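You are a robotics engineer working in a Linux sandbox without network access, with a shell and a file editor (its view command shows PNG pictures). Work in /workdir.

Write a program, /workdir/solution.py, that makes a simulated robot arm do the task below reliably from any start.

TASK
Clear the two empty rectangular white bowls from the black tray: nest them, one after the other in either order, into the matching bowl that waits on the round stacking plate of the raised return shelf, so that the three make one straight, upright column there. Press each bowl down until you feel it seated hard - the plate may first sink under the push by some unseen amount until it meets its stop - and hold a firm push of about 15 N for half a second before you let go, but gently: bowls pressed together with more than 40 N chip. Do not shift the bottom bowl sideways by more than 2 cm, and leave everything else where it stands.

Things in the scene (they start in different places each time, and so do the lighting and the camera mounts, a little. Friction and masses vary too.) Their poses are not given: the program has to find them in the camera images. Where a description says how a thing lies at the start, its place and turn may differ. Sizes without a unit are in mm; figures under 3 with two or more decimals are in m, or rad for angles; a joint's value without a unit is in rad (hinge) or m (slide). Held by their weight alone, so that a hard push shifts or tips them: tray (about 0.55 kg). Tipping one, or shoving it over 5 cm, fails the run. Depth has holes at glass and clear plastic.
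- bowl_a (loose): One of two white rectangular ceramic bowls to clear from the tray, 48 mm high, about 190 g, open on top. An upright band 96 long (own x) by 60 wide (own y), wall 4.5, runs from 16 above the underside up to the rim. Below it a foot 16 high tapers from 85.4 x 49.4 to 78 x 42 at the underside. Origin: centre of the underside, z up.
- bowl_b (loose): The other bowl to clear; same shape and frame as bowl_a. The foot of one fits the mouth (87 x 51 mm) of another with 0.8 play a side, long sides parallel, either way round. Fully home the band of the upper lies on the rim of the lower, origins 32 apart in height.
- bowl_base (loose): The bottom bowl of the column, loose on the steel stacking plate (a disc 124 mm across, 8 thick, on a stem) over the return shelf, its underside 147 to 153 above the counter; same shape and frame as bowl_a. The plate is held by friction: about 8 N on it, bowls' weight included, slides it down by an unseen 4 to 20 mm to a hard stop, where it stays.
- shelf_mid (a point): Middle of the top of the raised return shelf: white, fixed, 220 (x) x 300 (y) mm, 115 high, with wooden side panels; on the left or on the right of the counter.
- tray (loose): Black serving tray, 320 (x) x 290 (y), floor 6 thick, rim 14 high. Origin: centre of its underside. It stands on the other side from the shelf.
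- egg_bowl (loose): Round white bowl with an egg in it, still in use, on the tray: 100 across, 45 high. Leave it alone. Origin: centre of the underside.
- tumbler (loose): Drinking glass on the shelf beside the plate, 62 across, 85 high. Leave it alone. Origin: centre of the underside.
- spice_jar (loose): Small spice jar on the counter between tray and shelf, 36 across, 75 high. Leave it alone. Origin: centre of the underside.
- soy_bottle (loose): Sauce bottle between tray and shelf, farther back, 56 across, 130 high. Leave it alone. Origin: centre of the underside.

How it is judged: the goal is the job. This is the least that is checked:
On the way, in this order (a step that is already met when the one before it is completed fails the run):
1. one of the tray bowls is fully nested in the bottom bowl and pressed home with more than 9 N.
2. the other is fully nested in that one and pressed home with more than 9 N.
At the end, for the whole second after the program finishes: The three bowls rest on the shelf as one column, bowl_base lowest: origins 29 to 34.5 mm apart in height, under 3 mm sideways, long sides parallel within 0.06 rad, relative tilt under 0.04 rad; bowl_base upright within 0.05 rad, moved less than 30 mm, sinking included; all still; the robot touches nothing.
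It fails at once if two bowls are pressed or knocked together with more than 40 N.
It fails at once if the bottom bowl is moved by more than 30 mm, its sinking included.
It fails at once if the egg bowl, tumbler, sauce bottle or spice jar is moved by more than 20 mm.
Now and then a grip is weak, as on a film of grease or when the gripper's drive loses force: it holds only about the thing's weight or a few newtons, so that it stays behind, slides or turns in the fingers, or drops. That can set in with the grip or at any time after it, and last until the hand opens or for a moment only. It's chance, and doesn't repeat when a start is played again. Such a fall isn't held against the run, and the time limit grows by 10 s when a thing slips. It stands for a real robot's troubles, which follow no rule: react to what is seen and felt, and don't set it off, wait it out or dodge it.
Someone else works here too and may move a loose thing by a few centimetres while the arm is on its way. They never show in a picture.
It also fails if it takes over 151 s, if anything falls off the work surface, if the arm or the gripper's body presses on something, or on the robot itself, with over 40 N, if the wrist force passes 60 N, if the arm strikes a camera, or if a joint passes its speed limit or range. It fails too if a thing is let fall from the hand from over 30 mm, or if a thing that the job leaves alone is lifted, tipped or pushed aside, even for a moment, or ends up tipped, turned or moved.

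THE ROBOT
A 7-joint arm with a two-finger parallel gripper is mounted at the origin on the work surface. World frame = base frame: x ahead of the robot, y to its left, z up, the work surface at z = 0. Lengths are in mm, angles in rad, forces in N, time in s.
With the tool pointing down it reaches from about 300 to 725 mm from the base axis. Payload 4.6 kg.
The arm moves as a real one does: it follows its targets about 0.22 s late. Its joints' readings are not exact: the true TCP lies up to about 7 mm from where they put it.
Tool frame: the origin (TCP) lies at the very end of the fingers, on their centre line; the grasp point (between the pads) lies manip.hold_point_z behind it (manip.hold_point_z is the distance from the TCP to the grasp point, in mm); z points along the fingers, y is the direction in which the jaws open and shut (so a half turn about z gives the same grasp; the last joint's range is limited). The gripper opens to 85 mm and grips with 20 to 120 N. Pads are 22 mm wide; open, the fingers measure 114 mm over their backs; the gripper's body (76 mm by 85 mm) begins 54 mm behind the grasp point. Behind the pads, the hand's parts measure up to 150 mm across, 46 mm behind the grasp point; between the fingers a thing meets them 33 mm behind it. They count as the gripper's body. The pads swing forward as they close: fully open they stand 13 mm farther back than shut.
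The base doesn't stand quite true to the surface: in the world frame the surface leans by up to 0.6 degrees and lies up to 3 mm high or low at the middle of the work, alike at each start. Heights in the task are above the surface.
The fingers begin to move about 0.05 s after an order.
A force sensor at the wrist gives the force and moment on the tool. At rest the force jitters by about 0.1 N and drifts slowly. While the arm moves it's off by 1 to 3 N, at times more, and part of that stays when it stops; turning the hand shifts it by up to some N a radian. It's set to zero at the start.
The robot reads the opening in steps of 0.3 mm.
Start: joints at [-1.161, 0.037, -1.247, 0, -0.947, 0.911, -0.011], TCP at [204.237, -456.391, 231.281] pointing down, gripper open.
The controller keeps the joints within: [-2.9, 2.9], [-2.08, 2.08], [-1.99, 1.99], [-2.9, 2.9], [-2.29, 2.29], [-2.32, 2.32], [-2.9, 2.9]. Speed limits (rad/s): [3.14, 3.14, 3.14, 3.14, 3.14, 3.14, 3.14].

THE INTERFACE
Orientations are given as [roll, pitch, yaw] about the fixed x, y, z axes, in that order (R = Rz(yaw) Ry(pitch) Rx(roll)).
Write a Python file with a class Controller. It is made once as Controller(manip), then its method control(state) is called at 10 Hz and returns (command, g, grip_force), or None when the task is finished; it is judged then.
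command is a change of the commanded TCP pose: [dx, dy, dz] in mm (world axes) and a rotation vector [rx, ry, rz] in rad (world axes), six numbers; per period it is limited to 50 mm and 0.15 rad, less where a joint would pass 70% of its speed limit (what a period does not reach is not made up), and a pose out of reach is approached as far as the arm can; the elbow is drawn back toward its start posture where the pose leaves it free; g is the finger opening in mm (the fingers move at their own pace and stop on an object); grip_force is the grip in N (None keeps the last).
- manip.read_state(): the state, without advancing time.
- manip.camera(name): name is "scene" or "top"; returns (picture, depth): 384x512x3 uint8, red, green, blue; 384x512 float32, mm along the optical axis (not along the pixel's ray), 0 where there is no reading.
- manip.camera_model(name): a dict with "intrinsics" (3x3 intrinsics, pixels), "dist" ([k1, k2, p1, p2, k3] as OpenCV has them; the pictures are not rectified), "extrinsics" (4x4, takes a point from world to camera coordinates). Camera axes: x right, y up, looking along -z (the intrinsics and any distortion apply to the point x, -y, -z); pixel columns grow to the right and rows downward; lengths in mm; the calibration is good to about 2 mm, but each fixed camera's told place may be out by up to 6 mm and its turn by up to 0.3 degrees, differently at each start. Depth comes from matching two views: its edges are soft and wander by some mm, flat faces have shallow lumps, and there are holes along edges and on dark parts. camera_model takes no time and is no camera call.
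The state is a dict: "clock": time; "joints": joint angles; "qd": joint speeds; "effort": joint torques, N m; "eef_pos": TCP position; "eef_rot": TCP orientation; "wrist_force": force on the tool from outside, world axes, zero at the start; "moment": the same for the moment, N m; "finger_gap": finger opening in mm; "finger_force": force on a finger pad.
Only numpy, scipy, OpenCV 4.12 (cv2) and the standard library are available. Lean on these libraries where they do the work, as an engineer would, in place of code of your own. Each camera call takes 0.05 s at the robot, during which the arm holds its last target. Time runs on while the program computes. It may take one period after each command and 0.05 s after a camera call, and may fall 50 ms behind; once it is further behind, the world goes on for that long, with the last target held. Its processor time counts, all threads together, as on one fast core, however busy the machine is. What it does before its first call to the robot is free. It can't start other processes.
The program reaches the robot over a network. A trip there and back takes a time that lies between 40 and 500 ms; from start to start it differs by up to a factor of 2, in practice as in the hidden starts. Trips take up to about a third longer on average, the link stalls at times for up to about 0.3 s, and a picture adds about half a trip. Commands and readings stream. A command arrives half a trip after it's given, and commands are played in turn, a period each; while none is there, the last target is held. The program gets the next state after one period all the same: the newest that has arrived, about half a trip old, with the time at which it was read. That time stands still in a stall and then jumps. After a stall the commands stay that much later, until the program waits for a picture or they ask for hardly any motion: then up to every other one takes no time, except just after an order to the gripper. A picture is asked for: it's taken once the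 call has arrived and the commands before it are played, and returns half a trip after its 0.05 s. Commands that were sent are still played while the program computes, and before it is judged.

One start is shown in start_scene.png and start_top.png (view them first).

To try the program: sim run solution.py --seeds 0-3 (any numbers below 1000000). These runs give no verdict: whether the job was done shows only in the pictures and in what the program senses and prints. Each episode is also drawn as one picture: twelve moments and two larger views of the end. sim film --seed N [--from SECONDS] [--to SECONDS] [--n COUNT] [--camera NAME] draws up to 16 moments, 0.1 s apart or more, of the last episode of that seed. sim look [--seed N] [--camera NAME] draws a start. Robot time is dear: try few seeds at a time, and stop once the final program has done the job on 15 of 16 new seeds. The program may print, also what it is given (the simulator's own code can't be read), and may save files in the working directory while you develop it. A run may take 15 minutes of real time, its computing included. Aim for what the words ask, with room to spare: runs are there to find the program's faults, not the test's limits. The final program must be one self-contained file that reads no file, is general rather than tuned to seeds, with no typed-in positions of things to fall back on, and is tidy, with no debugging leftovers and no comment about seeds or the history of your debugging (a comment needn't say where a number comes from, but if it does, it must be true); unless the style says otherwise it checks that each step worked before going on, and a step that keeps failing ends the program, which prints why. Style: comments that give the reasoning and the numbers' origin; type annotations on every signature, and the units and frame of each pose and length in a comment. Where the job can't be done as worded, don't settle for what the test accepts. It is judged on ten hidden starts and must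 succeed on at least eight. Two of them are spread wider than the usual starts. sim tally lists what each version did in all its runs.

```bash
cd /workdir; ls -la; sim --help; nproc; python3 -V
```

View /workdir/start_scene.png

View /workdir/start_top.png

```text
total 520
drwxr-xr-x  3 agent agent   4096 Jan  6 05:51 .
drwxr-xr-x 23 root  root    4096 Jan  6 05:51 ..
drwxr-xr-x  2 agent agent   4096 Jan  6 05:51 pics
-rw-r--r--  1 agent agent 277169 Jan  1  1970 start_scene.png
-rw-r--r--  1 agent agent 239217 Jan  1  1970 start_top.png
usage: sim [-h] {run,look,film,tally} ...

positional arguments:
  {run,look,film,tally}

options:
  -h, --help            show this help message and exit
4
Python 3.13.15
```

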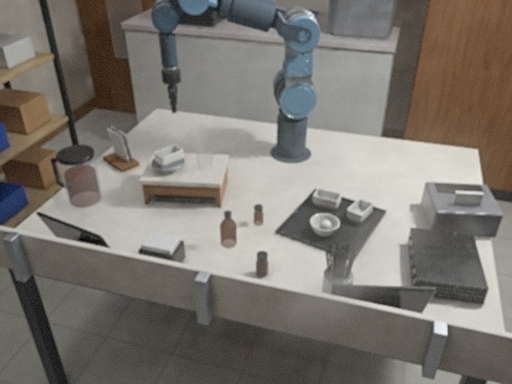

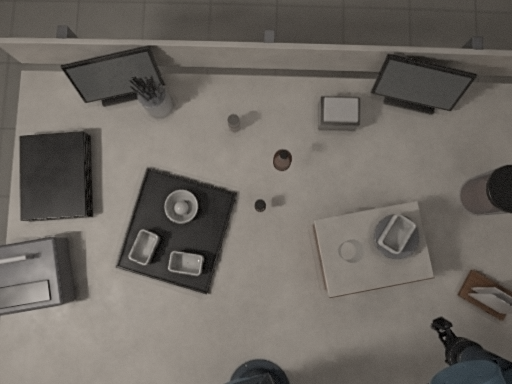

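```bash
cd /workdir; for c in run look film tally; do sim $c --help; done; ls pics; python3 -c "import cv2,scipy,numpy;print(cv2.__version__,scipy.__version__,numpy.__version__)"; python3 -c "import matplotlib"; python3 -c "import PIL"
```

```text
usage: sim run [-h] [--seeds SEEDS] [--film] program

positional arguments:
  program

options:
  -h, --help     show this help message and exit
  --seeds SEEDS
  --film
usage: sim look [-h] [--seed SEED] [--camera CAMERA]

options:
  -h, --help       show this help message and exit
  --seed SEED
  --camera CAMERA
usage: sim film [-h] [--seed SEED] [--from START] [--to STOP] [--n N]
                [--camera CAMERA]

options:
  -h, --help       show this help message and exit
  --seed SEED
  --from START
  --to STOP
  --n N
  --camera CAMERA
usage: sim tally [-h] [program]

positional arguments:
  program

options:
  -h, --help  show this help message and exit
4.12.0 1.16.1 2.3.5
Traceback (most recent call last):
  File "<string>", line 1, in <module>
    import matplotlib
ModuleNotFoundError: No module named 'matplotlib'
```

```bash
cd /workdir; mkdir -p data; cat > grab.py <<'E'
import numpy as np, pickle, os, time
class Controller:
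    def __init__(s, manip):
        s.m=manip; s.n=0
        print([a for a in dir(manip) if not a.startswith('_')], manip.hold_point_z)
    def control(s, st):
        print(st)
        d={'st':st}
        for c in ('top','scene'):
            d[c+'_m']=s.m.camera_model(c)
            d[c]=[]
            for i in range(4):
                d[c].append(s.m.camera(c)); print(s.m.read_state()['clock'], end=' ')
        print(d['top_m'],d['scene_m'])
        pickle.dump(d,open('/workdir/data/g_%d.pkl'%(time.time()*1000),'wb'))
        return None
E
sim run grab.py --seeds 0-3; ls data pics
```

```text
seed 0: ran (5.77 s)
  peaks (forces smoothed over 0.04 s; joint_speed as a share of its limit): {'wrist_N': 0.08, 'joint_speed': 0.0}
  printed:
    ['Unreachable', 'camera', 'camera_model', 'hold_point_z', 'read_state'] 18.700000000000003
    {'clock': 0.0, 'joints': array([-1.16130745e+00,  3.71174265e-02, -1.24720119e+00,  5.96391789e-05,
           -9.47185508e-01,  9.10680917e-01, -1.12894616e-02]), 'qd': array([-0.00116527, -0.001249  , -0.0009121 , -0.00039581,  0.00118489,
            0.00284664,  0.0003316 ]), 'effort': array([ 2.10247365e-01, -5.60499762e+01,  4.82767774e+01, -2.38526202e+00,
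            6.97182166e+00,  6.17882697e-02,  2.38996354e-02]), 'eef_pos': array([ 204.18450144, -456.20991886,  231.05381237]), 'eef_rot': array([-3.14152878e+00,  5.91707441e-04, -1.15003499e+00]), 'wrist_force': array([0., 0., 0.]), 'moment': array([-0.00301075, -0.00194746, -0.00452864]), 'finger_force': 0.0, 'finger_gap': 85.43999999999998}
    0.4 0.9417 1.5083 2.0667 2.625 3.1833 3.7417 4.3083 {'intrinsics': array([[462.37813707,   0.        , 260.4715296 ],
           [  0.        , 462.37813707, 194.84439323],
           [  0.        ,   0.        ,   1.        ]]), 'dist': array([-0.03540686,  0.        ,  0.        ,  0.        ,  0.        ]), 'extrinsics': array([[-7.32898548e-03, -9.99962039e-01,  4.71236394e-03,
            -1.32809432e+01],
           [ 9.94248932e-01, -6.78344237e-03,  1.06878654e-01,
            -5.72235211e+02],
           [-1.06842630e-01,  5.46857491e-03,  9.94260905e-01,
            -1.34430743e+03],
           [ 0.00000000e+00,  0.00000000e+00,  0.00000000e+00,
             1.00000000e+00]])} {'intrinsics': array([[495.1828472 ,   0.        , 255.18775085],
           [  0.        , 495.1828472 , 194.17051501],
           [  0.        ,   0.        ,   1.        ]]), 'dist': array([0.03145274, 0.        , 0.        , 0.        , 0.        ]), 'extrinsics': array([[-2.88808494e-01,  9.57370724e-01,  5.56330919e-03,
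             1.56140453e+02],
           [-5.32867013e-01, -1.65571379e-01,  8.29842675e-01,
             2.05226013e+02],
           [ 7.95388207e-01,  2.36701109e-01,  5.57969699e-01,
            -2.22741700e+03],
           [ 0.00000000e+00,  0.00000000e+00,  0.00000000e+00,
             1.00000000e+00]])}
seed 1: ran (5.95 s)
  peaks (forces smoothed over 0.04 s; joint_speed as a share of its limit): {'wrist_N': 0.08, 'joint_speed': 0.0}
  printed:
    ['Unreachable', 'camera', 'camera_model', 'hold_point_z', 'read_state'] 18.700000000000003
    {'clock': 0.0, 'joints': array([-1.16130070e+00,  3.71236069e-02, -1.24721060e+00,  5.29264985e-05,
           -9.47183603e-01,  9.10698755e-01, -1.13027911e-02]), 'qd': array([-0.00096907, -0.00075073,  0.00164767,  0.00076489,  0.0013533 ,
            0.00182822,  0.00071599]), 'effort': array([ 2.13736266e-01, -5.60240155e+01,  4.82892577e+01, -2.35435866e+00,
            6.99494715e+00,  7.17590113e-02,  2.34931601e-02]), 'eef_pos': array([ 204.1809997 , -456.20123915,  231.04637929]), 'eef_rot': array([-3.14153486e+00,  6.23294944e-04, -1.15001682e+00]), 'wrist_force': array([0., 0., 0.]), 'moment': array([ 0.00446891, -0.01022465,  0.00302507]), 'finger_force': 0.0, 'finger_gap': 85.43999999999998}
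    0.4083 0.9917 1.5667 2.15 2.7333 3.3083 3.8917 4.475 {'intrinsics': array([[462.37813707,   0.        , 260.4715296 ],
           [  0.        , 462.37813707, 194.84439323],
           [  0.        ,   0.        ,   1.        ]]), 'dist': array([-0.03540686,  0.        ,  0.        ,  0.        ,  0.        ]), 'extrinsics': array([[-2.00683007e-02, -9.99798523e-01, -4.20667071e-04,
             9.60882201e+00],
           [ 9.93169596e-01, -1.99836104e-02,  1.14955685e-01,
            -5.68091662e+02],
           [-1.14940931e-01,  1.88917152e-03,  9.93370532e-01,
            -1.36262370e+03],
           [ 0.00000000e+00,  0.00000000e+00,  0.00000000e+00,
             1.00000000e+00]])} {'intrinsics': array([[495.1828472 ,   0.        , 255.18775085],
           [  0.        , 495.1828472 , 194.17051501],
           [  0.        ,   0.        ,   1.        ]]), 'dist': array([0.03145274, 0.        , 0.        , 0.        , 0.        ]), 'extrinsics': array([[-2.71138237e-01,  9.62522774e-01,  5.82801250e-03,
             1.41374255e+02],
           [-5.27214354e-01, -1.53574204e-01,  8.35739187e-01,
             2.13198698e+02],
           [ 8.05313033e-01,  2.23528238e-01,  5.49095661e-01,
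            -2.20789194e+03],
           [ 0.00000000e+00,  0.00000000e+00,  0.00000000e+00,
             1.00000000e+00]])}
seed 2: ran (7.48 s)
  peaks (forces smoothed over 0.04 s; joint_speed as a share of its limit): {'wrist_N': 0.08, 'joint_speed': 0.0}
  printed:
    ['Unreachable', 'camera', 'camera_model', 'hold_point_z', 'read_state'] 18.700000000000003
    {'clock': 0.0, 'joints': array([-1.16129162e+00,  3.71238377e-02, -1.24720626e+00,  5.90103044e-05,
           -9.47190940e-01,  9.10704165e-01, -1.12982968e-02]), 'qd': array([ 0.00101279, -0.00021541,  0.00100311, -0.00137394,  0.00118768,
            0.00114363,  0.00030125]), 'effort': array([ 2.09779023e-01, -5.60478445e+01,  4.82504573e+01, -2.38554519e+00,
            6.97893388e+00,  6.35501880e-02, -4.18100546e-03]), 'eef_pos': array([ 204.18621241, -456.19473769,  231.04754109]), 'eef_rot': array([-3.14152893e+00,  6.31869697e-04, -1.15001051e+00]), 'wrist_force': array([0., 0., 0.]), 'moment': array([ 0.00112548,  0.00587169, -0.00319794]), 'finger_force': 0.0, 'finger_gap': 85.43999999999998}
    0.525 1.3 2.0583 2.85 3.625 4.4 5.175 5.9417 {'intrinsics': array([[462.37813707,   0.        , 260.4715296 ],
           [  0.        , 462.37813707, 194.84439323],
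           [  0.        ,   0.        ,   1.        ]]), 'dist': array([-0.03540686,  0.        ,  0.        ,  0.        ,  0.        ]), 'extrinsics': array([[ 1.46297582e-02, -9.99539516e-01,  2.65843396e-02,
            -2.62000552e+01],
           [ 9.93658162e-01,  1.74978471e-02,  1.11073323e-01,
            -5.75064332e+02],
           [-1.11487344e-01,  2.47907701e-02,  9.93456587e-01,
            -1.36850038e+03],
           [ 0.00000000e+00,  0.00000000e+00,  0.00000000e+00,
             1.00000000e+00]])} {'intrinsics': array([[495.1828472 ,   0.        , 255.18775085],
           [  0.        , 495.1828472 , 194.17051501],
           [  0.        ,   0.        ,   1.        ]]), 'dist': array([0.03145274, 0.        , 0.        , 0.        , 0.        ]), 'extrinsics': array([[-2.84598173e-01,  9.58404858e-01, -2.15408280e-02,
             1.75966954e+02],
           [-5.36474402e-01, -1.40603474e-01,  8.32121313e-01,
             2.22556427e+02],
           [ 7.94480394e-01,  2.48376309e-01,  5.54175165e-01,
            -2.23529534e+03],
           [ 0.00000000e+00,  0.00000000e+00,  0.00000000e+00,
             1.00000000e+00]])}
seed 3: ran (6.14 s)
  peaks (forces smoothed over 0.04 s; joint_speed as a share of its limit): {'wrist_N': 0.08, 'joint_speed': 0.0}
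  printed:
    ['Unreachable', 'camera', 'camera_model', 'hold_point_z', 'read_state'] 18.700000000000003
    {'clock': 0.0, 'joints': array([-1.16129817e+00,  3.71226243e-02, -1.24721299e+00,  5.82439230e-05,
           -9.47174527e-01,  9.10695202e-01, -1.12961703e-02]), 'qd': array([ 3.12450696e-04,  4.93887043e-05, -6.57121950e-05, -1.06155182e-03,
            5.37654151e-04, -6.55283951e-06,  1.26287382e-04]), 'effort': array([ 2.36135938e-01, -5.60367584e+01,  4.82640111e+01, -2.40925390e+00,
            6.97825895e+00,  7.86184508e-02,  2.89112768e-02]), 'eef_pos': array([ 204.18629061, -456.20402435,  231.04665523]), 'eef_rot': array([-3.14152989e+00,  6.12024491e-04, -1.15001940e+00]), 'wrist_force': array([0., 0., 0.]), 'moment': array([-0.00297425, -0.00413475, -0.00632275]), 'finger_force': 0.0, 'finger_gap': 85.43999999999998}
    0.425 1.025 1.6333 2.2417 2.8417 3.45 4.05 4.65 {'intrinsics': array([[462.37813707,   0.        , 260.4715296 ],
           [  0.        , 462.37813707, 194.84439323],
           [  0.        ,   0.        ,   1.        ]]), 'dist': array([-0.03540686,  0.        ,  0.        ,  0.        ,  0.        ]), 'extrinsics': array([[ 2.33316913e-02, -9.99721901e-01, -3.42818747e-03,
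            -4.19519465e+00],
           [ 9.96160534e-01,  2.29588774e-02,  8.44812384e-02,
            -5.51015233e+02],
           [-8.43790369e-02, -5.38611524e-03,  9.96419173e-01,
            -1.38345376e+03],
           [ 0.00000000e+00,  0.00000000e+00,  0.00000000e+00,
             1.00000000e+00]])} {'intrinsics': array([[495.1828472 ,   0.        , 255.18775085],
           [  0.        , 495.1828472 , 194.17051501],
           [  0.        ,   0.        ,   1.        ]]), 'dist': array([0.03145274, 0.        , 0.        , 0.        , 0.        ]), 'extrinsics': array([[-2.85137839e-01,  9.58444218e-01, -9.00521677e-03,
             1.78332955e+02],
           [-5.34988735e-01, -1.51349932e-01,  8.31192067e-01,
             2.21287340e+02],
           [ 7.95288291e-01,  2.41822000e-01,  5.55912452e-01,
            -2.23235595e+03],
           [ 0.00000000e+00,  0.00000000e+00,  0.00000000e+00,
             1.00000000e+00]])}
4 run
data:
g_1799214776219.pkl
g_1799214776338.pkl
g_1799214780878.pkl
g_1799214788769.pkl

pics:
```

```bash
cd /workdir; cat > vz.py <<'E'
import numpy as np, cv2, pickle, glob
def cloud(depth, m):
    K=m['intrinsics']; h,w=depth.shape
    u,v=np.meshgrid(np.arange(w),np.arange(h))
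    n=cv2.undistortPoints(np.stack([u,v],-1).reshape(-1,1,2).astype(np.float64),K,m['dist']).reshape(h,w,2)
    P=np.stack([n[...,0]*depth,-n[...,1]*depth,-depth],-1)
    T=np.linalg.inv(m['extrinsics'])
    W=P@T[:3,:3].T+T[:3,3]
    W[depth<=0]=np.nan
    return W
def col(z,lo,hi):
    c=cv2.applyColorMap(np.clip(np.nan_to_num((z-lo)/(hi-lo))*255,0,255).astype(np.uint8),cv2.COLORMAP_TURBO); c[np.isnan(z)]=0; return c
E
cat > v1.py <<'E'
from vz import *
rows=[]
for f in sorted(glob.glob('data/g_*')):
    d=pickle.load(open(f,'rb'))
    im,dp=d['top'][0]; W=cloud(dp,d['top_m'])
    rows.append(np.hstack([im[...,::-1],col(W[...,2],-10,210),d['scene'][0][0][...,::-1]]))
cv2.imwrite('a.png',np.vstack(rows))
E
python3 v1.py
```

View /workdir/a.png

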